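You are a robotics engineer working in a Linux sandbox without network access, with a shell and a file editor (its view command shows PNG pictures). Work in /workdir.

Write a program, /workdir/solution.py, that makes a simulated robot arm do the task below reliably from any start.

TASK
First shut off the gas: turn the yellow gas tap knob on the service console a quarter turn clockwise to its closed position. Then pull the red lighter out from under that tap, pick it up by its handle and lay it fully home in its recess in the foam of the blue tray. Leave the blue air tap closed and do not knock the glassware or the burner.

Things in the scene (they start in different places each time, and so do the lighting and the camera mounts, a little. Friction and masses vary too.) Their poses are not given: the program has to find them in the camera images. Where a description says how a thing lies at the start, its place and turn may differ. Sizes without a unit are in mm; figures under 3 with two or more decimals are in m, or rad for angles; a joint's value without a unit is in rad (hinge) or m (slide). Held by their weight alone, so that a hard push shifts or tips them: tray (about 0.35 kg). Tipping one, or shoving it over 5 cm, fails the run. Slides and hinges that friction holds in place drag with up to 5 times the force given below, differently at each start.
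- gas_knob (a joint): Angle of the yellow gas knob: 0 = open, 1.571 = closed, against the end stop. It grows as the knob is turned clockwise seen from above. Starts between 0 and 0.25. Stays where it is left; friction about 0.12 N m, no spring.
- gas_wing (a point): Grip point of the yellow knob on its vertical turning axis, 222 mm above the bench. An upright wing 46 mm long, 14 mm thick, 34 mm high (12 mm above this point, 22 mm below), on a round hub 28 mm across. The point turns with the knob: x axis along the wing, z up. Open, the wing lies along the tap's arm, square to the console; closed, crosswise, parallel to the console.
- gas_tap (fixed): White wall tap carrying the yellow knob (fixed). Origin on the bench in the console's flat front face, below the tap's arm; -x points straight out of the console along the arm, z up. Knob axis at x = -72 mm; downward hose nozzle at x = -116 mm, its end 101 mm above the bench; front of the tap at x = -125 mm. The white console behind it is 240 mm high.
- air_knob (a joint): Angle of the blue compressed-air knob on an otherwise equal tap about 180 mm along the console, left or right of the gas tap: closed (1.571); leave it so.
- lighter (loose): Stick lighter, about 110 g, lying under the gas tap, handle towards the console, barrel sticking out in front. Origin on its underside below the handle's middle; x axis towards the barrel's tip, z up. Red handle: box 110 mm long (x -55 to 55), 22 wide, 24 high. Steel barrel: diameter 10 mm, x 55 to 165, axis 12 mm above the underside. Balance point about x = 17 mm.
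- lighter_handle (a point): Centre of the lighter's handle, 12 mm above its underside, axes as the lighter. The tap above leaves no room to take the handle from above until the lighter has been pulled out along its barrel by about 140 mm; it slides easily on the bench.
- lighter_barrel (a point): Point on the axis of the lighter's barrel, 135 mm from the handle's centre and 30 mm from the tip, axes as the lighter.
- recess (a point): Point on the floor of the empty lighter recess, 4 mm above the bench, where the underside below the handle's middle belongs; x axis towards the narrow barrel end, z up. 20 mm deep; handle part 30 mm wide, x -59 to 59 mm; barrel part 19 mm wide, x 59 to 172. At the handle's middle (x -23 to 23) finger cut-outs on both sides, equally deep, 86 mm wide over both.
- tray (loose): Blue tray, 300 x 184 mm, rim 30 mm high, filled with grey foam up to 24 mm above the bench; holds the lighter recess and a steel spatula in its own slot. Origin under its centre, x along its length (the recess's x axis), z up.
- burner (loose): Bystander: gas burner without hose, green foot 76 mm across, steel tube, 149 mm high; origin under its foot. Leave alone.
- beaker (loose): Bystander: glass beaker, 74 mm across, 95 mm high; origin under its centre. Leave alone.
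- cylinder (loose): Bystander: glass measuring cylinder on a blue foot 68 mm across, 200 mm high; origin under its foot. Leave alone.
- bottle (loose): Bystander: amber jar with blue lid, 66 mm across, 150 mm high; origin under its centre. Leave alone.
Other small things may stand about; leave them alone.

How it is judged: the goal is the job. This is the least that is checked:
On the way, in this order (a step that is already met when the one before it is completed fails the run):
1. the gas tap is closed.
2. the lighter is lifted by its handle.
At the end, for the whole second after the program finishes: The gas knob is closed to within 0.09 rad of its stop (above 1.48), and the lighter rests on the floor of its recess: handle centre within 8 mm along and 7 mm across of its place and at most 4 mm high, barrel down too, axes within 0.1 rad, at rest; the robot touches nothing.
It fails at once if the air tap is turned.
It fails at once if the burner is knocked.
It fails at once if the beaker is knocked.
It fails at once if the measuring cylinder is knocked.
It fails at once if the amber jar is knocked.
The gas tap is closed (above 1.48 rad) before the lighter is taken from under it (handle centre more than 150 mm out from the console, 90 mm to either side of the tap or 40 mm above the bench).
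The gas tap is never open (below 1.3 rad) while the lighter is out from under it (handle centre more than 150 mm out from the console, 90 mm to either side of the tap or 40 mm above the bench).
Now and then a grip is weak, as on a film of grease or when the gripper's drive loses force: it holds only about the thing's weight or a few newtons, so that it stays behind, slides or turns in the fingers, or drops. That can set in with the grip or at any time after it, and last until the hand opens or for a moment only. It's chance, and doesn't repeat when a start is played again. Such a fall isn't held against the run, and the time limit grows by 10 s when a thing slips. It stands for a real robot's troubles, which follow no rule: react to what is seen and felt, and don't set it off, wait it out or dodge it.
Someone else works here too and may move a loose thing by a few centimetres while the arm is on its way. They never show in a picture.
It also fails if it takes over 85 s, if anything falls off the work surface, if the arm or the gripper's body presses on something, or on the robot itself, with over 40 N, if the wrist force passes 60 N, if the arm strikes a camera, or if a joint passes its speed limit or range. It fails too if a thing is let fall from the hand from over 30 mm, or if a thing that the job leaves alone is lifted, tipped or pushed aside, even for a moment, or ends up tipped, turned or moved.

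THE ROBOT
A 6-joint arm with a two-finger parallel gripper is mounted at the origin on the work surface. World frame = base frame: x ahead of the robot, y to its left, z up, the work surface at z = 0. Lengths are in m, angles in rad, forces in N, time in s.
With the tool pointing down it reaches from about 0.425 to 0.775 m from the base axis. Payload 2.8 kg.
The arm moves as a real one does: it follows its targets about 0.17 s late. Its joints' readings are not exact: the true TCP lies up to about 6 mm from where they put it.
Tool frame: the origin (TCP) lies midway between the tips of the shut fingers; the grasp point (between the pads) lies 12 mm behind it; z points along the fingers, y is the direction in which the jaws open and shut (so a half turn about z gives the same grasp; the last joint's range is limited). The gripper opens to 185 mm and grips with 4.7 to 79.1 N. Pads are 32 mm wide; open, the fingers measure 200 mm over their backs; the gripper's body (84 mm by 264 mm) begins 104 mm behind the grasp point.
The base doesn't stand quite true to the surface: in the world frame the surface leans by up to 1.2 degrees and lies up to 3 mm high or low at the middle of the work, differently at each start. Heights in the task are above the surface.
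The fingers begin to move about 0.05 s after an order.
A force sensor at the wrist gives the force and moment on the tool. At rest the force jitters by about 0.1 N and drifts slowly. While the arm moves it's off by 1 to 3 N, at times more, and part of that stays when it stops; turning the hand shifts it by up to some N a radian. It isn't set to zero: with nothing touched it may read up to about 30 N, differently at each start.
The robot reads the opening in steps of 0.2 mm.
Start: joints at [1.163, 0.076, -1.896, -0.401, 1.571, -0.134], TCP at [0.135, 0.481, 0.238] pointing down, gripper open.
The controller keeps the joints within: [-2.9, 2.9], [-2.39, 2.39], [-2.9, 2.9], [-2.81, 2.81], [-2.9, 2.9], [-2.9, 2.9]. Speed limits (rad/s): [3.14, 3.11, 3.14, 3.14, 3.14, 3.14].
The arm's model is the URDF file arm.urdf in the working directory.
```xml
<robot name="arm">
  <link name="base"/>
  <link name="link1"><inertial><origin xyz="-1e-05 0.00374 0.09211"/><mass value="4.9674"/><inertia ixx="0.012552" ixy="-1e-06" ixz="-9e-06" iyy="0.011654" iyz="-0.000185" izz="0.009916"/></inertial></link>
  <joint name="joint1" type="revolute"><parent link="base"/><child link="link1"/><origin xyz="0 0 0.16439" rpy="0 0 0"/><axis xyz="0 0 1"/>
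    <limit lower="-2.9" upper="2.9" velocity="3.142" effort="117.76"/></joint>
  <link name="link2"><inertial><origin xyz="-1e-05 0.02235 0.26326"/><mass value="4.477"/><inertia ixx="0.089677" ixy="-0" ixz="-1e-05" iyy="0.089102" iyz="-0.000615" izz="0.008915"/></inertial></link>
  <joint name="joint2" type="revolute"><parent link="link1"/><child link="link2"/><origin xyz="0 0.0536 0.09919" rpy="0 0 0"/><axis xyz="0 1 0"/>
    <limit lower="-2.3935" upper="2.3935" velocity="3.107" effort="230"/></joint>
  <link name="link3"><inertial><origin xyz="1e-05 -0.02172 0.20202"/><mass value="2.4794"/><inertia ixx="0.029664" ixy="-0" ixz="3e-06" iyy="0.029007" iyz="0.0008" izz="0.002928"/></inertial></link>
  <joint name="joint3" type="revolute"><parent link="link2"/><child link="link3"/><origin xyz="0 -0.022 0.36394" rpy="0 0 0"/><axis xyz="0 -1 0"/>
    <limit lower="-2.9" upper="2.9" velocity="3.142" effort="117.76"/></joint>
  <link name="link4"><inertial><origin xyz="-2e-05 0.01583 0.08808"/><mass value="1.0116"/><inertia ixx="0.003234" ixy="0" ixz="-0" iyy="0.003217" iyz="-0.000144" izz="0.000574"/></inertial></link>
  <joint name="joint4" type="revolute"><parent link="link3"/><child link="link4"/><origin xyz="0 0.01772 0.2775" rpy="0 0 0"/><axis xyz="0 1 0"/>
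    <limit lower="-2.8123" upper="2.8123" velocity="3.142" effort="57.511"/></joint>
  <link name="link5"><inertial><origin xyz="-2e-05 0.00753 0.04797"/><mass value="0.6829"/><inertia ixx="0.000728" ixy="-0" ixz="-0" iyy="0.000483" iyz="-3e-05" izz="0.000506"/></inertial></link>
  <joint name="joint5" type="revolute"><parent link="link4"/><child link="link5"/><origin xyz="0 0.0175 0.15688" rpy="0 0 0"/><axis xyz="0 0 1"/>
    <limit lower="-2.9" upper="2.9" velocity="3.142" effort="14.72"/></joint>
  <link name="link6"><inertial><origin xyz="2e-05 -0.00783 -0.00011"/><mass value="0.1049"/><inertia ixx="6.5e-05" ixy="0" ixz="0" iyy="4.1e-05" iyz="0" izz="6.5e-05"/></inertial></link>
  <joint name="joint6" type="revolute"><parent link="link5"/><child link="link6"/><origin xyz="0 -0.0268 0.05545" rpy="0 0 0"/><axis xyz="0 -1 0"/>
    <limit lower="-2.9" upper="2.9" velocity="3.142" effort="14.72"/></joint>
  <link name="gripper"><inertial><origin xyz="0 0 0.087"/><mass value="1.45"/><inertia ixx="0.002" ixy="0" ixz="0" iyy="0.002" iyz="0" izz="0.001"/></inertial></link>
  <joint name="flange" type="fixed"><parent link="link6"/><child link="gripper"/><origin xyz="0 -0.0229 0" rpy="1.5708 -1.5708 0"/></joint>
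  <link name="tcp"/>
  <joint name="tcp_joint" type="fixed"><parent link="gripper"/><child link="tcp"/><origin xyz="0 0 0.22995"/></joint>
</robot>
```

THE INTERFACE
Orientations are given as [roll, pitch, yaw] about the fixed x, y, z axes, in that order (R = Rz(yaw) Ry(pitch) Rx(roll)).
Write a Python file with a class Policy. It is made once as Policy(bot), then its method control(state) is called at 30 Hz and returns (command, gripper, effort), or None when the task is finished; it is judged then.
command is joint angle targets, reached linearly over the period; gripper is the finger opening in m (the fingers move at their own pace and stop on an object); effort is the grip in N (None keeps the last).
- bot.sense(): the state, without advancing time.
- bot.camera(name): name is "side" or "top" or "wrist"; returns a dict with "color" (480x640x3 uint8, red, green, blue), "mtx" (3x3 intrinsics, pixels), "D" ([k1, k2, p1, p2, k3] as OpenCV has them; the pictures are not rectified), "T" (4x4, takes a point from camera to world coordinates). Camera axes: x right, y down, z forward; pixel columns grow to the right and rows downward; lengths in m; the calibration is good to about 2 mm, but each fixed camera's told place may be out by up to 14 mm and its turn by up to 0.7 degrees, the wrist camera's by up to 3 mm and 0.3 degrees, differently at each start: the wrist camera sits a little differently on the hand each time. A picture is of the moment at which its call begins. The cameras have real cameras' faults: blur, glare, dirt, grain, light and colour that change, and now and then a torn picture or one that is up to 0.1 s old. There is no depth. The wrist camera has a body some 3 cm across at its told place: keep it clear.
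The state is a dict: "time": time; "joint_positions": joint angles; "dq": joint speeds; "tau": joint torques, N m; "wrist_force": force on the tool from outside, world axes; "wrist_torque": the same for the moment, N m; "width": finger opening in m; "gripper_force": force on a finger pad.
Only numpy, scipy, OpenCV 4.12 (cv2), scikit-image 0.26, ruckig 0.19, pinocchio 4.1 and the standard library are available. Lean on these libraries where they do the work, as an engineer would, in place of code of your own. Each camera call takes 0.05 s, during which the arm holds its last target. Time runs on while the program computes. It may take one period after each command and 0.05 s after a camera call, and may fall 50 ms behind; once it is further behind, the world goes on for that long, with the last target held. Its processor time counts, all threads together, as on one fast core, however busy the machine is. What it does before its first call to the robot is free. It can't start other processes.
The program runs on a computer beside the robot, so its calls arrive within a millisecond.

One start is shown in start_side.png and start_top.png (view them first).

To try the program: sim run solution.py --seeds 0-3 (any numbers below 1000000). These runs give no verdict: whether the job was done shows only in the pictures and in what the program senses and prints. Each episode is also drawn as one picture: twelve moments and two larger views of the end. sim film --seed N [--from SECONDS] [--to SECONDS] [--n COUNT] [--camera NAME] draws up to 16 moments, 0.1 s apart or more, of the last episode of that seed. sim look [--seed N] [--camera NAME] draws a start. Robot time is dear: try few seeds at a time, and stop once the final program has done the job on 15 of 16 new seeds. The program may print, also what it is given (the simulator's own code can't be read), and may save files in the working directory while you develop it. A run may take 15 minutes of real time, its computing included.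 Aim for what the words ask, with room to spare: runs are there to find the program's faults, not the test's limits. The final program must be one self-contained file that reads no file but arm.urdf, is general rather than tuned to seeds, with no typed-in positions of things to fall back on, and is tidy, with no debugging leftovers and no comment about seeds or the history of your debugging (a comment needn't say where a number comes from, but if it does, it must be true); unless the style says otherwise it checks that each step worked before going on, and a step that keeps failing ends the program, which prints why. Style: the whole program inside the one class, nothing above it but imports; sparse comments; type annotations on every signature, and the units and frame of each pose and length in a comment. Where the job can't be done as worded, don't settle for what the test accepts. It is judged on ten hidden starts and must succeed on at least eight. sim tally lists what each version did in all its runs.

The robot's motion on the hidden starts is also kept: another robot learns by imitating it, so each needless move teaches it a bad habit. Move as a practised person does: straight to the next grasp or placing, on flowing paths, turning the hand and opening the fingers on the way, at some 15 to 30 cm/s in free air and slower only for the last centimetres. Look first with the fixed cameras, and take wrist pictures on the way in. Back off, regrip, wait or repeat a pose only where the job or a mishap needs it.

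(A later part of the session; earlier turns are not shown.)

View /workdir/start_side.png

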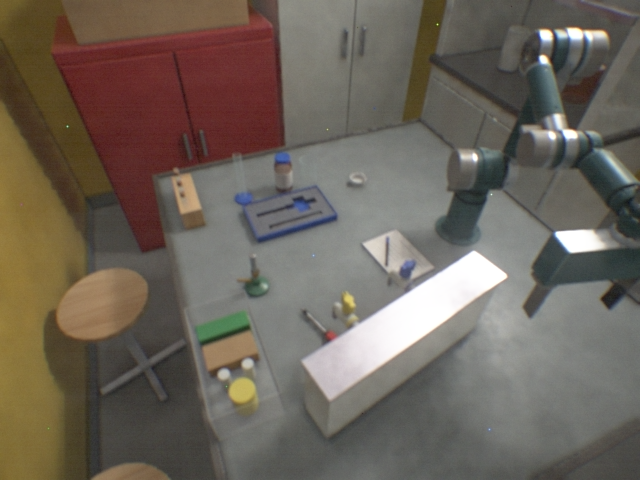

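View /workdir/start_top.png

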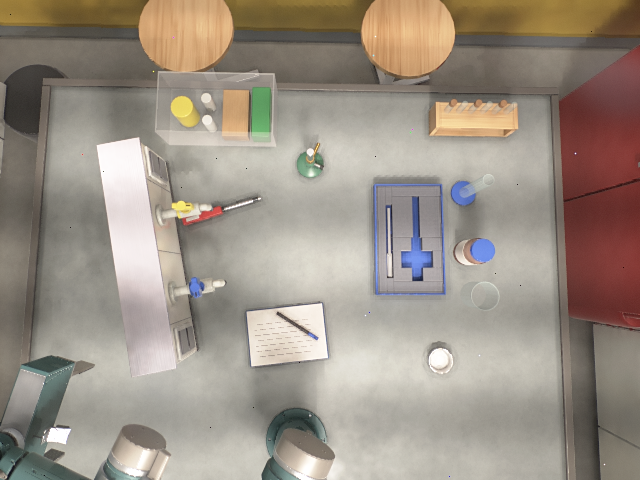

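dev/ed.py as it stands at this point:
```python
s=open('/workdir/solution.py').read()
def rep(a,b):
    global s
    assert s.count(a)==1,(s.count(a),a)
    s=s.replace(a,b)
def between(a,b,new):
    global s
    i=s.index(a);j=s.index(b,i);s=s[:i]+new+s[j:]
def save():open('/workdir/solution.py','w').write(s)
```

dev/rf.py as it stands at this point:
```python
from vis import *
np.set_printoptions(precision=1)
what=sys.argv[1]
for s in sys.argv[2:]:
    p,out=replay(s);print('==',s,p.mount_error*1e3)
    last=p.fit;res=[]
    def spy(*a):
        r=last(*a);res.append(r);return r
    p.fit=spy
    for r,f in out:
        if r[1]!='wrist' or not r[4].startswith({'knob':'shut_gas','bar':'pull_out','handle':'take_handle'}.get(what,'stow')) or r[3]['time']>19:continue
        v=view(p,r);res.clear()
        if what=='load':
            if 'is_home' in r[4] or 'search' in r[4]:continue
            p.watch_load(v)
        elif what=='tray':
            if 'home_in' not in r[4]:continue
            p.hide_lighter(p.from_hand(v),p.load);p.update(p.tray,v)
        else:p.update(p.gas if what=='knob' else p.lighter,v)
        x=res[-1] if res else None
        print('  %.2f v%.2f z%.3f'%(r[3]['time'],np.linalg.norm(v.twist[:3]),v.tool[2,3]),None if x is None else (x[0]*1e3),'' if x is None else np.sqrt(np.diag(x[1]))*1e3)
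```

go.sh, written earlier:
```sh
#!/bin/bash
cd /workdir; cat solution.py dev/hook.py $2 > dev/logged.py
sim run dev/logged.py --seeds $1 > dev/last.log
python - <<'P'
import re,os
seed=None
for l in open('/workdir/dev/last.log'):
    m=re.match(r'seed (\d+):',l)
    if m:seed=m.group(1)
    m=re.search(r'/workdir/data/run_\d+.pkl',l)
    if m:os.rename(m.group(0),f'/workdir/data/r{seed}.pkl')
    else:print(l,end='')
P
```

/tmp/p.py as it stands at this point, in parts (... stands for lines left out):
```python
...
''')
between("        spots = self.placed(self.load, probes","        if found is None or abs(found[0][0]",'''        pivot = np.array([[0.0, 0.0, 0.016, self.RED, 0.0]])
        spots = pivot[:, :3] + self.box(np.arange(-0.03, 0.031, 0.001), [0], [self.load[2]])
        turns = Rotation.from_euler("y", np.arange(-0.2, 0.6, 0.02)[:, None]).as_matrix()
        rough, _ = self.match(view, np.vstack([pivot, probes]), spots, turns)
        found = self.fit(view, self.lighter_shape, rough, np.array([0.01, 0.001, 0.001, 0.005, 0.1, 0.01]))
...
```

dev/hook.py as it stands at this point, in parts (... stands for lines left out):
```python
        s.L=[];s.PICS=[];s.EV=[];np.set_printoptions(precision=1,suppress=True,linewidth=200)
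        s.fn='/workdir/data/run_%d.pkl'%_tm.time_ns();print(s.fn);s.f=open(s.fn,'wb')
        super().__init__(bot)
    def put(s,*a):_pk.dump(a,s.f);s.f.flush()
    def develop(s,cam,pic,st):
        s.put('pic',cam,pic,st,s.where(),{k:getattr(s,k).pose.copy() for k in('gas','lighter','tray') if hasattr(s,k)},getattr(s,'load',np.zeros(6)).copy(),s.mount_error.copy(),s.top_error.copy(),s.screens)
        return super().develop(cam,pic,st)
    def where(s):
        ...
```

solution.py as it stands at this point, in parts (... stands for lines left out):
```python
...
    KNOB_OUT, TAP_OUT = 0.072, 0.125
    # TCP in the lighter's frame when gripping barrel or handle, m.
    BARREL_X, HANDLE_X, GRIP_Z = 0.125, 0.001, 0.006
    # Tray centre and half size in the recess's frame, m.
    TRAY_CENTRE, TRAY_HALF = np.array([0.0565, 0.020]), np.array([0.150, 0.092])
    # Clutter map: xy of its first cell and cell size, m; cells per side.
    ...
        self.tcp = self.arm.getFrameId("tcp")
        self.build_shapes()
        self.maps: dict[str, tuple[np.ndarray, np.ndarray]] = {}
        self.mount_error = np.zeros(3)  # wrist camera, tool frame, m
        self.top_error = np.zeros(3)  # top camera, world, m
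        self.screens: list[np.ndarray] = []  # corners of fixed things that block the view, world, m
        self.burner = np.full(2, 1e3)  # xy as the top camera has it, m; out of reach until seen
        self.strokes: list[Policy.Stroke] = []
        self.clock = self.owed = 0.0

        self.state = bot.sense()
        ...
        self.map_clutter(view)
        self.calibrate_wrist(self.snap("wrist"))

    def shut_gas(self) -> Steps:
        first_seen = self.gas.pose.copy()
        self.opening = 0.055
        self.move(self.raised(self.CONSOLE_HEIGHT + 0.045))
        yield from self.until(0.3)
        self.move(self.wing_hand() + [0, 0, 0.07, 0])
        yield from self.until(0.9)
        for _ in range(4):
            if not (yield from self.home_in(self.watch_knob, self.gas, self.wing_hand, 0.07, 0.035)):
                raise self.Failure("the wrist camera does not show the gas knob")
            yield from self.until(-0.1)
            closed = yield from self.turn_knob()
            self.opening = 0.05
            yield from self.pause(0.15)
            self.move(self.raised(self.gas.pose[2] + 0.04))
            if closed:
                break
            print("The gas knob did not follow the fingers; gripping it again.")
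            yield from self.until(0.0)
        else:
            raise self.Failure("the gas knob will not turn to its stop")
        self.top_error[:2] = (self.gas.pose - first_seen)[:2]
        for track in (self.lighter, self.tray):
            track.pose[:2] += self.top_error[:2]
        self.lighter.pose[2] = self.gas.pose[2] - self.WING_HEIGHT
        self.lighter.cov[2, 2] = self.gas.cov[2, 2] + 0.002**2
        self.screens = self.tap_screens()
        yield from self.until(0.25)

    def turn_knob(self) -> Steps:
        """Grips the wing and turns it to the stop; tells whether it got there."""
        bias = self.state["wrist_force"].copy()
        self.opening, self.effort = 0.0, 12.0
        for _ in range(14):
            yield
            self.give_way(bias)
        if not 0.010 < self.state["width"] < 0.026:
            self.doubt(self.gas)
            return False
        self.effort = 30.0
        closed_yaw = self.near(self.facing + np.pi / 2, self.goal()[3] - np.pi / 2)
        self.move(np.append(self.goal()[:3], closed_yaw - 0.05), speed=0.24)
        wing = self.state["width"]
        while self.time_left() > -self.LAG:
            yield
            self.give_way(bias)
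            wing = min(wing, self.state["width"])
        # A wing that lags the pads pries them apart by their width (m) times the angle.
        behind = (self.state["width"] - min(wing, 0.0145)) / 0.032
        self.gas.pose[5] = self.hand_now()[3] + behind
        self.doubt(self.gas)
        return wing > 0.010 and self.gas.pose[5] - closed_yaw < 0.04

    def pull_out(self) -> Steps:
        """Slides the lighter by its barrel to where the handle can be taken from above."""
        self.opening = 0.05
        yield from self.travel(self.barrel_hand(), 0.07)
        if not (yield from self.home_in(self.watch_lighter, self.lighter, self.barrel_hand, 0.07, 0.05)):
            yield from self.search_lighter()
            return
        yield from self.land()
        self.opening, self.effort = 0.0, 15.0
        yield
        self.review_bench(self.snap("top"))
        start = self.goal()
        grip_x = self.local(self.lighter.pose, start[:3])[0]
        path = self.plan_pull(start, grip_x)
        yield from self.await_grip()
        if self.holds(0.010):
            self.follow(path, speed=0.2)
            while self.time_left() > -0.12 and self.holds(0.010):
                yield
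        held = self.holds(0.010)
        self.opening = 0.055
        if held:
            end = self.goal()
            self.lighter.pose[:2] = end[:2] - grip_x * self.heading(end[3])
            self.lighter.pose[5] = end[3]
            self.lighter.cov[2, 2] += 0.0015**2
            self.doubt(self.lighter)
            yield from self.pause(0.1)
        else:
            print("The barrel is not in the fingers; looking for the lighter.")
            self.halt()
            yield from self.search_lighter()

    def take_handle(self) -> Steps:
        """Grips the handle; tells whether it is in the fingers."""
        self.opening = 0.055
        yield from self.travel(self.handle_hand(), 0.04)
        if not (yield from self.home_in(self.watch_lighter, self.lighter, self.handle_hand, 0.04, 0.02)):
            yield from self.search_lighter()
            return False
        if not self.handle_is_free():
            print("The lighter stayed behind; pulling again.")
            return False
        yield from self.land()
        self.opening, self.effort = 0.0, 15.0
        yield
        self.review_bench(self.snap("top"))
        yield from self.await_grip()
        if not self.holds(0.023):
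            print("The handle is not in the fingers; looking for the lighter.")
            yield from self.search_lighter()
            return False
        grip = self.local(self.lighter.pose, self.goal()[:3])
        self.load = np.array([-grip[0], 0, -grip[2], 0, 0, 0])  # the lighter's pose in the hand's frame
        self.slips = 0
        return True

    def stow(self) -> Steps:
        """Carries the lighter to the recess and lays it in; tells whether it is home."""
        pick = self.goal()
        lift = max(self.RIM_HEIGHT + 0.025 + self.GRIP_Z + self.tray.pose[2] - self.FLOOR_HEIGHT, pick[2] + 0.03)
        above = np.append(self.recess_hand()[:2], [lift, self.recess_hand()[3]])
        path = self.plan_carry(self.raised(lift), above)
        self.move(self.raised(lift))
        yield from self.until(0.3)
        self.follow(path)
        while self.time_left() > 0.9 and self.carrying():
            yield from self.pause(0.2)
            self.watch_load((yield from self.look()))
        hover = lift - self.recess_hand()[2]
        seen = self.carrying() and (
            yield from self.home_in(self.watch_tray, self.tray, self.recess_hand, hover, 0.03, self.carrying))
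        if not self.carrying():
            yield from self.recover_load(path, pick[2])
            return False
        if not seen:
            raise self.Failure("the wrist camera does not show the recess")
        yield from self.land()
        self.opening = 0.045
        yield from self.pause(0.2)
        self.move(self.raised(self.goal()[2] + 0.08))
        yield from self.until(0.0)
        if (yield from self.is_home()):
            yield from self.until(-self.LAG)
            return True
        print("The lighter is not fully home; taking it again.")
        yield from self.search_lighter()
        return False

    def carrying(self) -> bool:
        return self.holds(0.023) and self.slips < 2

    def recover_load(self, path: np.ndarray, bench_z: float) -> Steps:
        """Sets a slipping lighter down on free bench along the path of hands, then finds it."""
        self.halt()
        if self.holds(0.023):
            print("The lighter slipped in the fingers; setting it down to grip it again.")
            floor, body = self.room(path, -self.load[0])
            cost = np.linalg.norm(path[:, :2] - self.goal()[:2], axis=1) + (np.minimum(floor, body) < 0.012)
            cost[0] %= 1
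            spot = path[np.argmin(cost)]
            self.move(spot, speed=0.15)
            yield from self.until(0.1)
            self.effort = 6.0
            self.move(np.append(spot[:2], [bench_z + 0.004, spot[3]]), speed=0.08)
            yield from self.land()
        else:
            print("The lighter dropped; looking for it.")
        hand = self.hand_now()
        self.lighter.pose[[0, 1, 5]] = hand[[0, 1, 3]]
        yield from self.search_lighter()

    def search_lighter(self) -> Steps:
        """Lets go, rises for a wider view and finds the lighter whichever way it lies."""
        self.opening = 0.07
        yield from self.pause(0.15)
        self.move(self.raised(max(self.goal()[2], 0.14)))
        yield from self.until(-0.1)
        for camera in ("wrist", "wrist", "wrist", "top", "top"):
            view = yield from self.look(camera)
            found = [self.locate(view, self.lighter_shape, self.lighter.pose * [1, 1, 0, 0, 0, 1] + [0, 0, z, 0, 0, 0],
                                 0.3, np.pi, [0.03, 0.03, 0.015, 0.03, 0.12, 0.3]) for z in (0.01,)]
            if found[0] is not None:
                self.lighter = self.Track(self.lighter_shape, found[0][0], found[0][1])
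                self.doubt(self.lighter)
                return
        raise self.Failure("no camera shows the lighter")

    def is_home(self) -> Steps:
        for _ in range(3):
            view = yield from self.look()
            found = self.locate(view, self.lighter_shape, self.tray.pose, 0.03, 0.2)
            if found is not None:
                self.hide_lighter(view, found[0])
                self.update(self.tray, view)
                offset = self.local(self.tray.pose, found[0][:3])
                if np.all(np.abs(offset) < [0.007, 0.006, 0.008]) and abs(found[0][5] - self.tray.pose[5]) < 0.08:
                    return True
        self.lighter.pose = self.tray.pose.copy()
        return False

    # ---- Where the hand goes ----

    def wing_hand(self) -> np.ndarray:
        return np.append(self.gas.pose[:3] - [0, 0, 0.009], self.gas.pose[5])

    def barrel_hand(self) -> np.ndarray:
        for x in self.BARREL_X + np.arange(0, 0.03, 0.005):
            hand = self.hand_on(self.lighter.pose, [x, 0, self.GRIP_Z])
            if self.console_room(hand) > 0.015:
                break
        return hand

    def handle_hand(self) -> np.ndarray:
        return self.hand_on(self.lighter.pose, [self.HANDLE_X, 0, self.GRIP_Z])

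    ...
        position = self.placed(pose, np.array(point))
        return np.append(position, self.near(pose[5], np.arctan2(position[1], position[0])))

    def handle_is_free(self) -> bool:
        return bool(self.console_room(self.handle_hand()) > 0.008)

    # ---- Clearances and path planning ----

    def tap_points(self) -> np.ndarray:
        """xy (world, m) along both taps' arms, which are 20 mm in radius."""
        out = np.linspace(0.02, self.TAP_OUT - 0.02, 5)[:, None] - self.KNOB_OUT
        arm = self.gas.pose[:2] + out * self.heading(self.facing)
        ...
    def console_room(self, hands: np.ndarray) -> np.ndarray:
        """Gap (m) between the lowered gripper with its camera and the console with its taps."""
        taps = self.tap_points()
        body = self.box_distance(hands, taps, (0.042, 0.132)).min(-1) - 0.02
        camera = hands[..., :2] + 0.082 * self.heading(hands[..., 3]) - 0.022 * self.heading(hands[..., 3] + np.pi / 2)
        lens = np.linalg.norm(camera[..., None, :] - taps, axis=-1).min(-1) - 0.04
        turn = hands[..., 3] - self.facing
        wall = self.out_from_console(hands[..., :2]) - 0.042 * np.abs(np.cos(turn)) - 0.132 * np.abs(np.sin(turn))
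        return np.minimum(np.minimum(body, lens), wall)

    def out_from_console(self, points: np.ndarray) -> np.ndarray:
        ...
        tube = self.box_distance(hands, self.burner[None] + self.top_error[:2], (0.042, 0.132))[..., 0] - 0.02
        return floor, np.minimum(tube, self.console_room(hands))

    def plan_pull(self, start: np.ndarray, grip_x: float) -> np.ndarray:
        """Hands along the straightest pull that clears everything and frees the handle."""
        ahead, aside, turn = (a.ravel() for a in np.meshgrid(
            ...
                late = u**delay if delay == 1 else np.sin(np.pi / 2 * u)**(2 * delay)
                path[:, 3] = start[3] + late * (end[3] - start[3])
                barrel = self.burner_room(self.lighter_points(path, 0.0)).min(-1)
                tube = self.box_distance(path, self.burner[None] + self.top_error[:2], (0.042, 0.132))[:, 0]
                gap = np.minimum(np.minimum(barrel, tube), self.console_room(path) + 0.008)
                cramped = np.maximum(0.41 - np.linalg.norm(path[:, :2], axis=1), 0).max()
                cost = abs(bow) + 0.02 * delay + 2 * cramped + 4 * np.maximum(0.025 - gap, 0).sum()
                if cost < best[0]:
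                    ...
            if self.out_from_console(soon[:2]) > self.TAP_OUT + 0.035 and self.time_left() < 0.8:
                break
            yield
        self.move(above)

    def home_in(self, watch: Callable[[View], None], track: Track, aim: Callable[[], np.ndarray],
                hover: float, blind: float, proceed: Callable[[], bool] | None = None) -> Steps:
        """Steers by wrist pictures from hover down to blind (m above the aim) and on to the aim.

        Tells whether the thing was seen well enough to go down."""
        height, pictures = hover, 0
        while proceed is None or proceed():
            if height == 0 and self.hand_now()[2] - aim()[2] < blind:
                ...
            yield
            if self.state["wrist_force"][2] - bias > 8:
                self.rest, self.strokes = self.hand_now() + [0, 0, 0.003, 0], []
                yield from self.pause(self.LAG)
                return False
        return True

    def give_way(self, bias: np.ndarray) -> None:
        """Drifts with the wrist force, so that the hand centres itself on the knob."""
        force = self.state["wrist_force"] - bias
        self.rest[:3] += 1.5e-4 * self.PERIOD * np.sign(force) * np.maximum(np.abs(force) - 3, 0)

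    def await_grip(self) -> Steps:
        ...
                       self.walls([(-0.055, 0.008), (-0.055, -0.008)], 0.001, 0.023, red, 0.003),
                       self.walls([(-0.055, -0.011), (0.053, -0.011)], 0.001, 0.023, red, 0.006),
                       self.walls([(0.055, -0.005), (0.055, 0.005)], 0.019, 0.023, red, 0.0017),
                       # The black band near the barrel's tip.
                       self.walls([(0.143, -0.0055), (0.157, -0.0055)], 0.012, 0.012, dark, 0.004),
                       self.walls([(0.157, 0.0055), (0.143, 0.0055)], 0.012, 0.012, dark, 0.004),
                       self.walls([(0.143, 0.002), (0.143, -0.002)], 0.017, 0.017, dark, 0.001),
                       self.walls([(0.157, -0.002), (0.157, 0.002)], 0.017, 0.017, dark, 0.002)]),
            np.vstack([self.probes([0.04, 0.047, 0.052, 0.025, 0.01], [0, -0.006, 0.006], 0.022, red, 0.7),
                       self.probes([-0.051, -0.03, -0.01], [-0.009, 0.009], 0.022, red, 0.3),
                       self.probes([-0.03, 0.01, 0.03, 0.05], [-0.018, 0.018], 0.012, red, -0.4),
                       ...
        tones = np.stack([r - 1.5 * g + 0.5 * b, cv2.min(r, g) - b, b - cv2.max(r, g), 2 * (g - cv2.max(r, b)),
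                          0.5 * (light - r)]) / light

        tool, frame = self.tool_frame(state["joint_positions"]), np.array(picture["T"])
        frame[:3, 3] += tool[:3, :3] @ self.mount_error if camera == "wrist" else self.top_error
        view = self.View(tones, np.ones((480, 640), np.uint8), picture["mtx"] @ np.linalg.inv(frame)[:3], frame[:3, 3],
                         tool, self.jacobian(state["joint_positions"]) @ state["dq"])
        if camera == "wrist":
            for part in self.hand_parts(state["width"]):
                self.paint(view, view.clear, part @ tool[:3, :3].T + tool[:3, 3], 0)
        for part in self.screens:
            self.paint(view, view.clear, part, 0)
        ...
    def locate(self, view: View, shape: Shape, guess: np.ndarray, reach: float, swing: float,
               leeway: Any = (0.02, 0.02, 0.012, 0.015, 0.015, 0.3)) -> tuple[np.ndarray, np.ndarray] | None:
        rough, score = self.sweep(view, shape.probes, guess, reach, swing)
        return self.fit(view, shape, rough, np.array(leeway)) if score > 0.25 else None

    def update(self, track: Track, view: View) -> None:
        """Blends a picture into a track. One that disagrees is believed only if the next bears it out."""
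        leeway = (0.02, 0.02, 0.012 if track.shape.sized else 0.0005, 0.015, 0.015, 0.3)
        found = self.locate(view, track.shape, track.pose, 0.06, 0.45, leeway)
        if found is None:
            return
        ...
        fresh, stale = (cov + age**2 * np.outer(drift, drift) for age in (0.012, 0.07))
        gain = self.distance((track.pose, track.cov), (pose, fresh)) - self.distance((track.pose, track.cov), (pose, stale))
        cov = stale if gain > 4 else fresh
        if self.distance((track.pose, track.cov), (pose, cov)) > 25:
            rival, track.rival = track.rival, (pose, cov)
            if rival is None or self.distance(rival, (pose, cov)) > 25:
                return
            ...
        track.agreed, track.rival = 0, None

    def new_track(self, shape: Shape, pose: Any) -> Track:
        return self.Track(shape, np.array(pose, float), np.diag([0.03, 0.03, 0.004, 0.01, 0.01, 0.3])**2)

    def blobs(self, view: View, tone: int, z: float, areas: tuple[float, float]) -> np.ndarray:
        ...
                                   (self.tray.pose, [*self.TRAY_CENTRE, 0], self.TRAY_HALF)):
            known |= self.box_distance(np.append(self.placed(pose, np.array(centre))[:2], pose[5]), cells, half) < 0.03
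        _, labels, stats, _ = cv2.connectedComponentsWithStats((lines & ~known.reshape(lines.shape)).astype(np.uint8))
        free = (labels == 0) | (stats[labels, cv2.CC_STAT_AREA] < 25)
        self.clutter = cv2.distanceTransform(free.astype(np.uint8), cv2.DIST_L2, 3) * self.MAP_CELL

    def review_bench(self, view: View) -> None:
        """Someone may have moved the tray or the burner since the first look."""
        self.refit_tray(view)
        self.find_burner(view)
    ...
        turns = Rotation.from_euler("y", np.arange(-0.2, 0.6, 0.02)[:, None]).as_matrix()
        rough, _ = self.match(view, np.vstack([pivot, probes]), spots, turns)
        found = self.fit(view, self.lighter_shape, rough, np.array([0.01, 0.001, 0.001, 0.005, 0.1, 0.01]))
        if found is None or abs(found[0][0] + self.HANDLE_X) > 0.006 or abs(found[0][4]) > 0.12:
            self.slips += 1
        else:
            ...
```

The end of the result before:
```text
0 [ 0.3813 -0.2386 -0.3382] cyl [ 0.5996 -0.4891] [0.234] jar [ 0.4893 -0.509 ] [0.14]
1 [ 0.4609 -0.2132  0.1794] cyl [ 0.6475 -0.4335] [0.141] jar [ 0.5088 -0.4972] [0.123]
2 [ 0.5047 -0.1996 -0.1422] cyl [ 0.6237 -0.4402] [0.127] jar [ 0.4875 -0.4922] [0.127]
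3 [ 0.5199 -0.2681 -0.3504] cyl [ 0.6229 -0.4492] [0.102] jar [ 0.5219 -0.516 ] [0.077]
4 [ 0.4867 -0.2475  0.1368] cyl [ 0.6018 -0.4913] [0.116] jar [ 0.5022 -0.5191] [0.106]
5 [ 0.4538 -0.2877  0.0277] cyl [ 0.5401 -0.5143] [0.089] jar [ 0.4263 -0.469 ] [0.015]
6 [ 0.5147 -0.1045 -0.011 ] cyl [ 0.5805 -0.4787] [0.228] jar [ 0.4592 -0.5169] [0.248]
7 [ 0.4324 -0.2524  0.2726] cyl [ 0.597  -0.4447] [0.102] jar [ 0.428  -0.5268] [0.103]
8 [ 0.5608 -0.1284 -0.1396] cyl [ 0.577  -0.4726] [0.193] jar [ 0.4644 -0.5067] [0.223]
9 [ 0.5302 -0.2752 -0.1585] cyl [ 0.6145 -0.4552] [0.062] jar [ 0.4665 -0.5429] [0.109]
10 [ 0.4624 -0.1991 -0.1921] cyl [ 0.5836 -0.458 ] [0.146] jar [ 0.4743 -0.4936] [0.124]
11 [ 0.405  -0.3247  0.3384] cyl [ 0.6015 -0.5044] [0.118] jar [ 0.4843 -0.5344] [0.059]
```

```bash
cd /workdir; cat > /tmp/p.py <<'E'
import sys;sys.path.insert(0,'dev')
from ed import *
between("    def shut_gas(","    def handle_hand(",'''    def shut_gas(self) -> Steps:
        first_seen = self.gas.pose.copy()
        self.opening = 0.07
        self.move(self.raised(self.CONSOLE_HEIGHT + 0.045))
        yield from self.until(0.3)
        self.move(self.wing_hand() + [0, 0, 0.07, 0])
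        yield from self.until(0.25)
        for _ in range(4):
            self.move(self.wing_hand() + [0, 0, 0.045, 0], speed=0.08)
            yield from self.pause(0.2)
            if not (yield from self.home_in(self.watch_knob, self.gas, self.wing_hand, 0.045, 0.03)):
                raise self.Failure("the wrist camera does not show the gas knob")
            self.opening = 0.04
            yield from self.land()
            closed = yield from self.turn_knob()
            self.opening = 0.05
            yield from self.pause(0.1)
            self.move(self.raised(self.gas.pose[2] + 0.04))
            if closed:
                break
            print("The gas knob did not follow the fingers; gripping it again.")
            yield from self.until(0.0)
        else:
            raise self.Failure("the gas knob will not turn to its stop")
        self.top_error[:2] = (self.gas.pose - first_seen)[:2]
        for track in (self.lighter, self.tray):
            track.pose[:2] += self.top_error[:2]
        self.screens = self.tap_screens()
        yield from self.until(0.25)

    def turn_knob(self) -> Steps:
        """Grips the wing and turns it against its stop; tells whether it got there."""
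        bias = self.state["wrist_force"].copy()
        self.opening, self.effort = 0.0, 10.0
        for _ in range(11):
            yield
            self.give_way(bias)
        self.doubt(self.gas)
        if not 0.010 < self.state["width"] < 0.026:
            return False
        self.effort = 25.0
        closed_yaw = self.near(self.facing + np.pi / 2, self.goal()[3])
        self.move(np.append(self.goal()[:3], closed_yaw - 0.06), speed=0.24)
        wing = self.state["width"]
        while self.time_left() > -self.LAG and self.state["width"] < 0.03:
            yield
            self.give_way(bias)
            wing = min(wing, self.state["width"])
        self.halt()
        # A wing that lags the pads pries them apart by the angle times their width.
        behind = (self.state["width"] - min(wing, 0.014)) / 0.032
        self.gas.pose[5] = self.hand_now()[3] + behind
        return wing > 0.010 and self.gas.pose[5] - closed_yaw < 0.04

    def pull_out(self) -> Steps:
        """Slides the lighter by its barrel to where the handle can be taken from above."""
        if not self.barrel_is_free():
            raise self.Failure("there is no room for the gripper at the lighter's handle or barrel")
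        self.opening = 0.05
        yield from self.travel(self.barrel_hand(), 0.07)
        if not (yield from self.home_in(self.watch_lighter, self.lighter, self.barrel_hand, 0.07, 0.05,
                                        self.barrel_is_free)):
            yield from self.search_lighter("The barrel is not where it was seen")
            return
        self.opening = 0.035
        yield from self.land()
        self.opening, self.effort = 0.0, 15.0
        yield
        self.review_bench(self.snap("top"))
        grip_x = self.local(self.lighter.pose, self.goal()[:3])[0]
        path = self.plan_pull(self.goal(), grip_x)
        yield from self.await_grip()
        if self.holds(self.BARREL_WIDTH):
            self.follow(path, speed=0.2)
            while self.time_left() > -0.12 and self.holds(self.BARREL_WIDTH):
                yield
        if not self.holds(self.BARREL_WIDTH):
            yield from self.search_lighter("The barrel is not in the fingers")
            return
        self.opening = 0.055
        self.lighter.pose[:2] = path[-1, :2] - grip_x * self.heading(path[-1, 3])
        self.lighter.pose[5] = path[-1, 3]
        self.lighter.cov[2, 2] += 0.0015**2
        self.doubt(self.lighter)
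        yield from self.pause(0.1)

    def take_handle(self) -> Steps:
        """Grips the handle; tells whether it is in the fingers."""
        self.opening = 0.055
        yield from self.travel(self.handle_hand(), 0.04)
        if not (yield from self.home_in(self.watch_lighter, self.lighter, self.handle_hand, 0.04, 0.02,
                                        self.handle_is_free)):
            yield from self.search_lighter("The handle is not where the pull should have left it")
            return False
        self.opening = 0.045
        yield from self.land()
        self.opening, self.effort = 0.0, 25.0
        yield
        self.review_bench(self.snap("top"))
        yield from self.await_grip()
        if not self.holds(self.HANDLE_WIDTH):
            yield from self.search_lighter("The handle is not in the fingers")
            return False
        grip = self.local(self.lighter.pose, self.goal()[:3])
        self.load = np.array([-grip[0], 0, -grip[2], 0, 0, 0])
        self.slips = 0
        return True

    def stow(self) -> Steps:
        """Carries the lighter to the recess and lays it in; tells whether it is home."""
        hover = self.RIM_HEIGHT + 0.02
        above = self.recess_hand() + [0, 0, hover, 0]
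        lifted = self.raised(max(above[2], self.goal()[2] + 0.035))
        self.move(lifted)
        path = self.plan_carry(lifted, above)
        yield from self.until(0.3)
        self.follow(path)
        while self.time_left() > 0.8 and self.carrying():
            yield from self.pause(0.2)
            self.watch_load((yield from self.look()))
        seen = yield from self.home_in(self.watch_tray, self.tray, self.recess_hand, hover, 0.03, self.carrying)
        if not self.carrying():
            yield from self.recover_load()
            return False
        if not seen:
            raise self.Failure("the wrist camera does not show the recess")
        self.effort = 10.0
        yield from self.land()
        self.opening = 0.045
        yield from self.pause(0.2)
        self.move(self.raised(self.goal()[2] + 0.08))
        yield from self.until(0.0)
        if (yield from self.is_home()):
            yield from self.until(-self.LAG)
            return True
        self.lighter.pose = self.tray.pose.copy()
        yield from self.search_lighter("The lighter is not fully home")
        return False

    def carrying(self) -> bool:
        return self.holds(self.HANDLE_WIDTH) and self.slips < 2

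    def recover_load(self) -> Steps:
        """Sets a lighter that has shifted in the fingers down on the nearest free bench, then finds it."""
        self.halt()
        if self.holds(self.HANDLE_WIDTH):
            steps = np.arange(-0.3, 0.31, 0.015)
            spots = self.goal() + np.pad(self.box(steps, steps, [0]), ((0, 0), (0, 1)))
            gap = np.minimum(*self.room(spots, -self.load[0]))
            reach = np.abs(np.linalg.norm(spots[:, :2], axis=1) - 0.58)
            spot = spots[np.argmin(np.linalg.norm(spots - self.goal(), axis=1) + (gap < 0.025) + (reach > 0.16))]
            self.follow(self.plan_carry(self.goal(), spot), speed=0.2)
            while self.time_left() > 0.15 and self.holds(self.HANDLE_WIDTH):
                yield
        if self.holds(self.HANDLE_WIDTH):
            self.effort = 5.0
            self.move(self.raised(self.bench_z + self.GRIP_Z + 0.005), speed=0.08)
            yield from self.land()
        self.lighter.pose[[0, 1, 5]] = self.hand_now()[[0, 1, 3]]
        yield from self.search_lighter("The lighter slipped" if self.holds(self.HANDLE_WIDTH) else "The lighter fell")

    def search_lighter(self, reason: str) -> Steps:
        """Lets go, rises for a wider view and finds the lighter whichever way it lies."""
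        print(f"{reason}; looking for it again.")
        self.halt()
        self.opening = 0.055
        yield from self.pause(0.2)
        self.move(self.raised(max(self.goal()[2], 0.12)))
        yield from self.until(-0.1)
        guess = np.append(self.lighter.pose[:2], [self.bench_z + 0.008, 0, 0, self.lighter.pose[5]])
        for camera in ("wrist", "wrist", "wrist", "top", "top"):
            view = yield from self.look(camera)
            rough, score = self.sweep(view, self.lighter_shape.probes, guess, 0.3, np.pi)
            flat = self.tray_room(self.lighter_points(rough[[0, 1, 2, 5]], 0.0)).min() > 0.005
            leeway = np.array([0.02, 0.02, 0.015 if camera == "wrist" else 0.001, 0.02, 0.02 if flat else 0.1, 0.3])
            found = self.fit(view, self.lighter_shape, rough, leeway) if score > 0.4 else None
            if found is not None:
                self.lighter = self.Track(self.lighter_shape, found[0], found[1] + np.diag([0, 0, 0.004, 0, 0, 0])**2)
                self.doubt(self.lighter)
                return
        raise self.Failure("no camera shows the lighter")

    def is_home(self) -> Steps:
        for _ in range(3):
            view = yield from self.look()
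            found = self.locate(view, self.lighter_shape, self.tray.pose, 0.03, 0.2)
            if found is not None:
                self.hide_lighter(view, found[0])
                self.update(self.tray, view)
                offset = self.local(self.tray.pose, found[0][:3])
                if np.all(np.abs(offset) < [0.006, 0.006, 0.007]) and abs(found[0][5] - self.tray.pose[5]) < 0.08:
                    return True
        return False

    # ---- Where the hand goes ----

    def wing_hand(self) -> np.ndarray:
        return np.append(self.gas.pose[:3] - [0, 0, 0.007], self.gas.pose[5])

    def barrel_hand(self) -> np.ndarray:
        for x in self.BARREL_X + np.arange(0, 0.03, 0.005):
            hand = self.hand_on(self.lighter.pose, [x, 0, self.GRIP_Z])
            if self.console_room(hand) > 0.015:
                break
        return hand

''')
rep("        self.opening, self.effort = 0.0, 15.0\n        yield\n","        self.bench_z = self.lighter.pose[2]\n        self.opening, self.effort = 0.0, 15.0\n        yield\n")
rep("        self.strokes: list[Policy.Stroke] = []\n","        self.bench_z = 0.0  # height of the bench near the lighter, world, m\n        self.load = np.zeros(6)  # pose of the held lighter in the hand's frame\n        self.slips = 0\n        self.strokes: list[Policy.Stroke] = []\n")
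rep("    # Tray centre","    BARREL_WIDTH, HANDLE_WIDTH = 0.010, 0.023  # between the pads, m\n    # Tray centre")
between("    def handle_is_free","    # ---- Clearances",'''    def handle_is_free(self) -> bool:
        return bool(self.body_room(self.handle_hand()) > 0.006)

    def barrel_is_free(self) -> bool:
        return bool(self.body_room(self.barrel_hand()) > 0.002)

''')
between("    def room(","    def plan_pull",'''    def tray_room(self, points: np.ndarray) -> np.ndarray:
        """Gap (m) between world xy points and the tray."""
        tray = np.append(self.placed(self.tray.pose, np.append(self.TRAY_CENTRE, 0))[:2], self.tray.pose[5])
        return self.box_distance(tray, points.reshape(-1, 2), self.TRAY_HALF).reshape(points.shape[:-1])

    def body_room(self, hands: np.ndarray) -> np.ndarray:
        """Gap (m) between the lowered gripper and the console, the taps or the burner's tube."""
        tube = self.box_distance(hands, self.burner[None] + self.top_error[:2], self.BODY_HALF)[..., 0] - 0.018
        return np.minimum(tube, self.console_room(hands))

    def room(self, hands: np.ndarray, grip_x: float) -> tuple[np.ndarray, np.ndarray]:
        """Gaps (m) around a lighter on the bench with open fingers, and around the gripper's body."""
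        side = 0.028 * self.heading(hands[..., None, 3] + np.pi / 2) * np.array([[-1], [1]])
        points = np.concatenate([self.lighter_points(hands, grip_x), hands[..., None, :2] + side], axis=-2)
        cells = np.clip((points - self.top_error[:2] - self.MAP_ORIGIN) / self.MAP_CELL, 0, self.MAP_SIZE - 1)
        clutter = self.clutter[cells[..., 1].astype(int), cells[..., 0].astype(int)] + 0.008
        floor = np.min([clutter, self.tray_room(points), self.burner_room(points)], axis=(0, -1)) - 0.011
        return floor, self.body_room(hands)

''')
rep("taps, (0.042, 0.132)).min(-1)","taps, self.BODY_HALF).min(-1)")
rep("        wall = self.out_from_console(hands[..., :2]) - 0.042 * np.abs(np.cos(turn)) - 0.132 * np.abs(np.sin(turn))\n","        wall = self.out_from_console(hands[..., :2]) - np.abs(self.heading(turn)) @ self.BODY_HALF\n")
rep("    # Tray centre","    BODY_HALF = np.array([0.042, 0.132])  # gripper's body along tool x and y, m\n    # Tray centre")
rep('''                tube = self.box_distance(path, self.burner[None] + self.top_error[:2], (0.042, 0.132))[:, 0]
                gap = np.minimum(np.minimum(barrel, tube), self.console_room(path) + 0.008)
''','''                gap = np.minimum(barrel, self.body_room(path) + 0.008)
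''')
rep("        free = (labels == 0) | (stats[labels, cv2.CC_STAT_AREA] < 25)\n",'''        free = (labels == 0) | (stats[labels, cv2.CC_STAT_AREA] < 25)
        for label in np.flatnonzero((stats[:, cv2.CC_STAT_AREA] >= 25) & (stats[:, 2:4].max(1) < 0.3 / self.MAP_CELL)):
            free &= cv2.fillConvexPoly(np.ones(free.shape, np.uint8), cv2.convexHull(
                np.argwhere(labels == label)[:, ::-1].astype(np.int32)), 0) > 0
''')
between("        height, pictures = hover, 0","    def land(",'''        height, idle = hover, 0
        while proceed is None or proceed():
            if height == 0 and self.hand_now()[2] - aim()[2] < blind:
                return True
            idle += self.time_left() < 0
            if idle > 10:
                return False
            watch((yield from self.look()))
            if proceed is not None and not proceed():
                break
            if track.rival is None:
                self.move(aim() + [0, 0, height, 0], speed=0.15)
                settling = np.abs(self.hand_at(self.clock + 0.3) - self.goal())
                if height and track.agreed >= 2 and np.all(settling < [0.004, 0.004, 0.02, 0.04]):
                    height = 0
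                    self.move(aim(), speed=0.09)
            elif height == 0:
                self.halt()
                height = max(self.goal()[2] - aim()[2], blind + 0.01)
            yield from self.pause(0.1)
        return False

''')
rep('''        self.move(above)

''','''        self.move(above)
        yield from self.until(0.8 if level > above[2] + 0.01 else 0.45)

''')
rep('''                yield from self.pause(self.LAG)
                return False
        return True
''','''                yield from self.pause(self.LAG)
''')
rep('''on the knob."""
        force = self.state["wrist_force"] - bias
''','''on the knob; slows while strained."""
        force = self.state["wrist_force"] - bias
        self.clock -= self.PERIOD * np.clip(np.linalg.norm(force) / 15 - 1, 0, 0.8)
''')
between("                       # The black band","            np.vstack([self.probes([0.04,",'''                       # The ends of the black band near the barrel's tip.
                       self.walls([(0.1425, 0.003), (0.1425, -0.003)], 0.0165, 0.0165, dark, 0.001),
                       self.walls([(0.1565, -0.002), (0.1565, 0.002)], 0.0165, 0.0165, dark, 0.002)]),
''')
rep("        return self.fit(view, shape, rough, np.array(leeway)) if score > 0.25 else None",'''        found = self.fit(view, shape, rough, np.array(leeway)) if score > 0.25 else None
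        return found if found is not None and found[1][0, 0] + found[1][1, 1] < 0.003**2 else None''')
rep('''        tool, frame = self.tool_frame(state["joint_positions"]), np.array(picture["T"])
        frame[:3, 3] += tool[:3, :3] @ self.mount_error if camera == "wrist" else self.top_error
''','''        tool, frame = self.tool_frame(state["joint_positions"]), np.array(picture["T"])
        if camera == "wrist":
            if self.mount is None:
                self.mount = np.linalg.inv(frame) @ tool
            tool = frame @ self.mount
        frame[:3, 3] += tool[:3, :3] @ self.mount_error if camera == "wrist" else self.top_error
''')
rep("        self.mount_error = np.zeros(3)  #","        self.mount: np.ndarray | None = None  # 4x4, tool to wrist camera as told, m\n        self.mount_error = np.zeros(3)  #")
rep("or abs(found[0][4]) > 0.12:","or not -0.25 < found[0][4] < 0.15:")
rep("np.arange(-0.2, 0.6, 0.02)","np.arange(-0.3, 0.6, 0.02)")
rep('''        if self.distance((track.pose, track.cov), (pose, cov)) > 25:
''','''        track.cov = track.cov + np.diag([0.0004, 0.0004, 0.0003, 0, 0, 0.004])**2
        if self.distance((track.pose, track.cov), (pose, cov)) > 25:
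''')
rep("        found = self.locate(view, track.shape, track.pose, 0.06, 0.45, leeway)","        found = self.locate(view, track.shape, track.pose, 0.06, 0.45 if track.shape.sized else 0.2, leeway)")
rep("np.diag([0.03, 0.03, 0.004, 0.01, 0.01, 0.3])","np.diag([0.03, 0.03, 0.005, 0.01, 0.01, 0.3])")
save()
E
python /tmp/p.py; python - <<'E'
s=open('/workdir/dev/hook.py').read()
s=s.replace("def put(s,*a):_pk.dump(a,s.f);s.f.flush()","""def put(s,*a):
        if s.f.tell()>50e6:s.fn+='+';s.f=open(s.fn,'wb')
        _pk.dump(a,s.f);s.f.flush()""")
open('/workdir/dev/hook.py','w').write(s)
s=open('/workdir/dev/go.sh').read()
s=s.replace("    if m:os.rename(m.group(0),f'/workdir/data/r{seed}.pkl')","    if m:os.system(f'cat {m.group(0)}* > /workdir/data/r{seed}.pkl; rm {m.group(0)}*')\n    elif 'drawn' in l:pass")
open('/workdir/dev/go.sh','w').write(s)
E
python dev/off.py | tail -3; python dev/rf.py bar 5 6 7 10 11| cut -c1-110;python dev/rf.py handle 6 8 9 10 | cut -c1-110; df -h . | tail -1
```

```text
10 0.39 0.036 0.019 mount [ 0.6235  1.8162 -0.7079] gx 0.125 out 0.069 0.2 turn 0.15 gaps 0.031 0.05 r 0.443
11 0.39 0.035 0.02 mount [ 1.548  -1.3416 -1.1916] gx 0.125 out 0.077 0.21 turn -0.0 gaps 0.049 0.057 r 0.483
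[-0.     -0.0001 -0.0001] [0.0012 0.0011 0.0011]
== 5 [-2.7 -0.8 -1.6]
  7.66 v0.11 z0.262 [  559.3   268.2    -0.5    -1.7     0.  -1362. ] [ 1.8  0.5  2.5 14.9 14.9 42.6]
  7.84 v0.11 z0.261 [  561.3   269.1    -0.3    -0.9     0.2 -1391.6] [ 1.8  0.5  2.3 14.8 15.  42.4]
  8.03 v0.15 z0.249 [  561.3   269.      4.8    -0.7    -0.  -1367.5] [ 1.5  0.6  2.  15.  15.  34.4]
  8.21 v0.25 z0.210 [  563.5   269.2     3.4    -1.2     0.3 -1368.6] [ 0.5  0.7  2.  14.8 15.  13.1]
  8.39 v0.25 z0.161 [  560.8   268.7     2.5    -1.5     0.  -1333.2] [ 0.3  0.7  1.7 14.8 15.   7.8]
  8.57 v0.25 z0.112 [  561.9   272.4   -15.3    -1.1    -0.6 -1358. ] [ 0.3  0.8  1.4 14.7 15.   9.2]
  8.76 v0.15 z0.072 [  559.8   267.3     6.2     0.9    -0.9 -1316.8] [ 0.8  0.7  1.  14.6 15.  20.6]
== 6 [-0.3 -1.   1.8]
  7.91 v0.12 z0.266 None 
  8.09 v0.11 z0.264 [  451.3   251.4     7.2    -2.6    -0.2 -1284.5] [ 1.7  0.6  2.2 14.8 15.  41.3]
  8.28 v0.16 z0.252 [  450.8   250.7     8.2    -1.5    -0.2 -1241.7] [ 0.9  0.6  2.1 15.  15.  22. ]
  8.46 v0.25 z0.213 [  450.5   249.     11.5    -0.1    -0.6 -1226.2] [ 0.5  0.7  1.9 14.8 15.  12.4]
  8.64 v0.26 z0.164 [  450.6   251.2     4.6    -0.7    -0.6 -1235.6] [ 0.4  0.7  1.7 14.7 15.   9.3]
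  8.82 v0.22 z0.116 [  451.1   250.3    -4.5    -1.3     0.1 -1236.6] [ 0.4  0.7  1.4 14.7 15.   7.5]
  9.01 v0.11 z0.085 [  451.1   248.7    10.2    -0.5    -0.  -1236.6] [ 0.5  0.7  1.  14.6 15.  13.9]
  9.19 v0.08 z0.069 [  452.3   251.4     0.7    -0.2    -1.5 -1267.3] [ 0.8  0.8  0.8 14.9 14.9 18.2]
== 7 [-0.4  0.4  0.7]
  7.38 v0.10 z0.264 [  393.1   319.3     0.1    -0.8    -0.1 -1305.6] [ 2.4  0.8  2.5 14.8 14.9 54.4]
  7.56 v0.11 z0.262 [  395.4   320.      2.8    -0.5    -0.4 -1334.9] [ 1.8  0.6  2.3 14.8 15.  42.6]
  7.74 v0.15 z0.248 [  395.3   320.4     3.4    -0.3    -0.7 -1318.1] [ 1.   0.6  2.1 15.  15.  23.2]
  7.92 v0.24 z0.211 [  396.2   320.3     2.9    -0.1    -0.3 -1311.6] [ 0.4  0.7  2.  14.8 15.  11.3]
  8.11 v0.23 z0.165 [  398.4   319.9    -6.7     1.7    -1.5 -1314.7] [ 0.3  0.7  1.8 14.8 15.   6.7]
  8.29 v0.25 z0.118 [  397.7   320.8     1.3     1.4    -1.5 -1326.8] [ 0.3  0.7  1.3 14.7 15.   8.8]
  8.47 v0.16 z0.077 [  398.3   320.      2.7     3.4    -1.4 -1341.1] [ 0.5  0.8  1.  14.6 14.9 14.7]
== 10 [ 0.6  1.8 -0.7]
  7.00 v0.11 z0.264 [  404.7   319.      3.2    -1.5    -0.4 -1687.6] [ 2.1  0.4  2.4 14.9 14.9 47.9]
  7.18 v0.12 z0.263 [  405.5   318.9     6.5    -1.     -0.4 -1685. ] [ 1.3  0.5  2.3 14.8 15.  31.2]
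  7.37 v0.15 z0.249 [  405.7   318.6     8.7    -1.1    -0.4 -1665.3] [ 0.9  0.6  2.1 15.  15.  21.3]
  7.55 v0.25 z0.210 [  404.9   318.      9.8    -1.9    -0.2 -1640.6] [ 0.3  0.7  2.1 14.8 15.   7.2]
  7.73 v0.25 z0.162 [  405.3   318.2     7.6    -1.7     1.  -1648.4] [ 0.3  0.7  1.7 14.8 15.   6.3]
  7.92 v0.25 z0.112 [  405.7   317.6     7.9    -1.6     0.2 -1657.3] [ 0.3  0.7  1.2 14.7 14.9  8.6]
  8.10 v0.16 z0.072 [  406.3   318.      6.2    -3.      0.  -1677. ] [ 0.6  0.8  0.9 14.6 14.9 15.4]
  8.28 v0.09 z0.050 [  407.5   316.8     7.8    -2.7    -1.3 -1711.8] [ 2.1  0.8  0.7 14.9 14.9 42.5]
== 11 [ 1.5 -1.3 -1.2]
  7.67 v0.12 z0.257 [  526.4   261.6   -12.3    -2.2     0.6 -1964.6] [ 0.3  0.4  2.9 14.9 14.9  7.9]
  7.85 v0.12 z0.256 [  527.8   262.    -10.9    -2.      1.6 -1968.4] [ 0.3  0.5  2.7 14.8 15.   9. ]
  8.03 v0.19 z0.240 [  528.6   262.4    -9.4    -1.4     1.6 -1952.8] [ 0.6  0.6  2.2 15.  15.  14.2]
  8.22 v0.25 z0.201 [  529.5   262.3    -8.5    -1.2     1.2 -1961.3] [ 0.4  0.7  2.  14.8 15.  10.3]
  8.40 v0.26 z0.160 [  530.6   262.6   -10.9    -1.5     1.1 -1963.7] [ 0.4  0.7  1.8 14.8 15.   7.3]
  8.58 v0.25 z0.101 [  530.2   262.1    -8.6    -0.2     0.6 -1952.5] [ 0.4  0.7  1.3 14.7 14.9  8.4]
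  8.77 v0.15 z0.061 [  531.7   261.2   -13.3     0.7    -0.3 -1991.5] [ 0.6  0.8  1.  14.6 15.  14.6]
== 6 [-0.3 -1.   1.8]
  12.26 v0.09 z0.014 None 
  12.44 v0.13 z0.039 [ 525.   133.4    5.6    0.2    0.5 -473.1] [ 1.2  1.8  0.9 14.5 14.9 44.3]
  12.62 v0.17 z0.052 [ 525.2  135.6    3.9    0.3    0.4 -522.2] [ 1.   1.2  1.5 14.9 15.  24.8]
  12.81 v0.24 z0.051 [ 523.6  134.6    1.7    0.9   -1.1 -460.2] [ 0.4  0.3  1.1 14.6 14.9  7.1]
  12.99 v0.18 z0.052 [ 522.9  134.9   -0.8    9.7   17.7 -449.3] [ 0.2  0.2  0.6 14.   8.9  4.2]
  13.18 v0.04 z0.049 [ 523.5  134.2    0.3   10.4   23.4 -448.1] [ 0.2  0.2  0.7 13.8  9.1  4.1]
  13.36 v0.10 z0.038 [ 523.5  133.9    1.7   10.2   21.3 -449.8] [ 0.1  0.2  0.6 13.7  7.9  4. ]
  18.49 v0.01 z0.137 [ 521.6  106.     3.5   10.7   23.4 -390.5] [ 0.2  0.3  1.  13.9 11.3  5. ]
  18.68 v0.03 z0.138 [ 521.3  106.3    2.     7.    17.5 -385.8] [ 0.2  0.3  1.  13.9 11.2  5.1]
  18.86 v0.17 z0.126 [ 522.   105.8    0.5    8.7   20.1 -398.9] [ 0.2  0.2  1.  13.9 11.3  5.2]
== 8 [ 0.3  0.9 -0.2]
  12.28 v0.09 z0.005 None 
  12.47 v0.13 z0.030 None 
  12.65 v0.18 z0.043 [ 614.5  131.1    0.3   -4.5    1.  -959.1] [ 0.9  1.7  8.6 14.7 15.  13.4]
  12.83 v0.25 z0.042 [ 606.1  138.    -2.6   -2.6   -0.8 -885. ] [ 0.3  0.3  1.1 14.6 14.8  6.2]
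  13.02 v0.19 z0.042 [ 606.   137.9   -3.2   -1.4    2.9 -885. ] [ 0.2  0.2  1.5 14.6 14.5  4. ]
  13.20 v0.06 z0.042 [ 605.9  137.5   -4.3   -4.    -4.7 -891.1] [ 0.2  0.2  0.5 13.8  8.   3.8]
  13.38 v0.01 z0.042 [ 606.4  137.7   -4.3   -3.    -5.  -890.4] [ 0.2  0.2  0.6 13.8  8.   3.9]
  13.57 v0.10 z0.031 [ 606.1  137.5   -4.3   -1.5   -1.7 -890.5] [ 0.2  0.2  0.5 13.7  7.6  3.8]
== 9 [-0.4 -1.4  0.1]
  11.80 v0.08 z0.010 None 
  11.98 v0.11 z0.031 None 
  12.17 v0.16 z0.042 [  557.6   128.5    12.6     2.1    -2.  -1562.7] [ 0.9  0.6  0.8 14.4 14.9 21. ]
  12.35 v0.25 z0.043 [  558.3   131.4    -1.2    -0.8    -3.9 -1560. ] [ 0.2  0.3  1.1 14.6 14.8  6. ]
  12.53 v0.19 z0.045 [  558.1   131.7    -1.5     1.2    -2.7 -1555.9] [ 0.2  0.2  1.5 14.6 14.5  3.8]
  12.72 v0.08 z0.041 [  558.1   131.4    -3.3    -3.3   -15.7 -1557.1] [ 0.2  0.1  0.6 13.8  8.   3.8]
  12.90 v0.07 z0.030 [  558.7   131.1    -4.5    -2.2   -10.9 -1557.8] [ 0.2  0.1  0.6 13.7  7.6  3.6]
== 10 [ 0.6  1.8 -0.7]
  11.45 v0.08 z0.017 None 
  11.63 v0.11 z0.038 None 
  11.82 v0.16 z0.049 [  402.5   187.3     5.5    -2.2    -0.2 -1527. ] [ 0.6  0.6  0.8 14.5 14.9 15.1]
  12.00 v0.25 z0.051 [  401.8   188.1     4.4    -0.9     0.3 -1517.5] [ 0.2  0.3  1.1 14.6 14.8  5.8]
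  12.18 v0.19 z0.052 [  402.    188.      0.7     4.1     9.5 -1507.2] [ 0.2  0.2  0.6 13.9  8.9  4.4]
  12.37 v0.08 z0.048 [  401.6   187.8     1.7     5.1    13.6 -1505.8] [ 0.2  0.2  0.6 13.8  8.2  4. ]
  12.55 v0.08 z0.036 [  401.7   187.7     1.5     5.3    13.4 -1503.5] [ 0.2  0.2  0.6 13.7  7.7  3.9]
  17.20 v0.01 z0.137 [  418.7    90.5     1.1     3.8     9.1 -1203. ] [ 0.2  0.2  1.  13.9 11.2  4.9]
  17.38 v0.04 z0.138 [  419.1    90.6     1.      4.3     8.1 -1206. ] [ 0.2  0.2  1.  13.9 11.2  4.9]
  17.57 v0.17 z0.125 [  419.5    90.3    -2.5     2.      0.6 -1205.4] [ 0.2  0.2  0.9 13.9 10.9  4.8]
  17.75 v0.24 z0.082 [  418.9    90.3     0.7    11.9    21.3 -1199.3] [ 0.2  0.2  0.8 13.8  9.5  4.2]
  17.93 v0.16 z0.041 [  418.7    90.2     0.6    12.1    21.1 -1197.1] [ 0.2  0.2  0.6 13.7  7.8  3.7]
/dev/vda        252G  2.6G   79G   4% /
```

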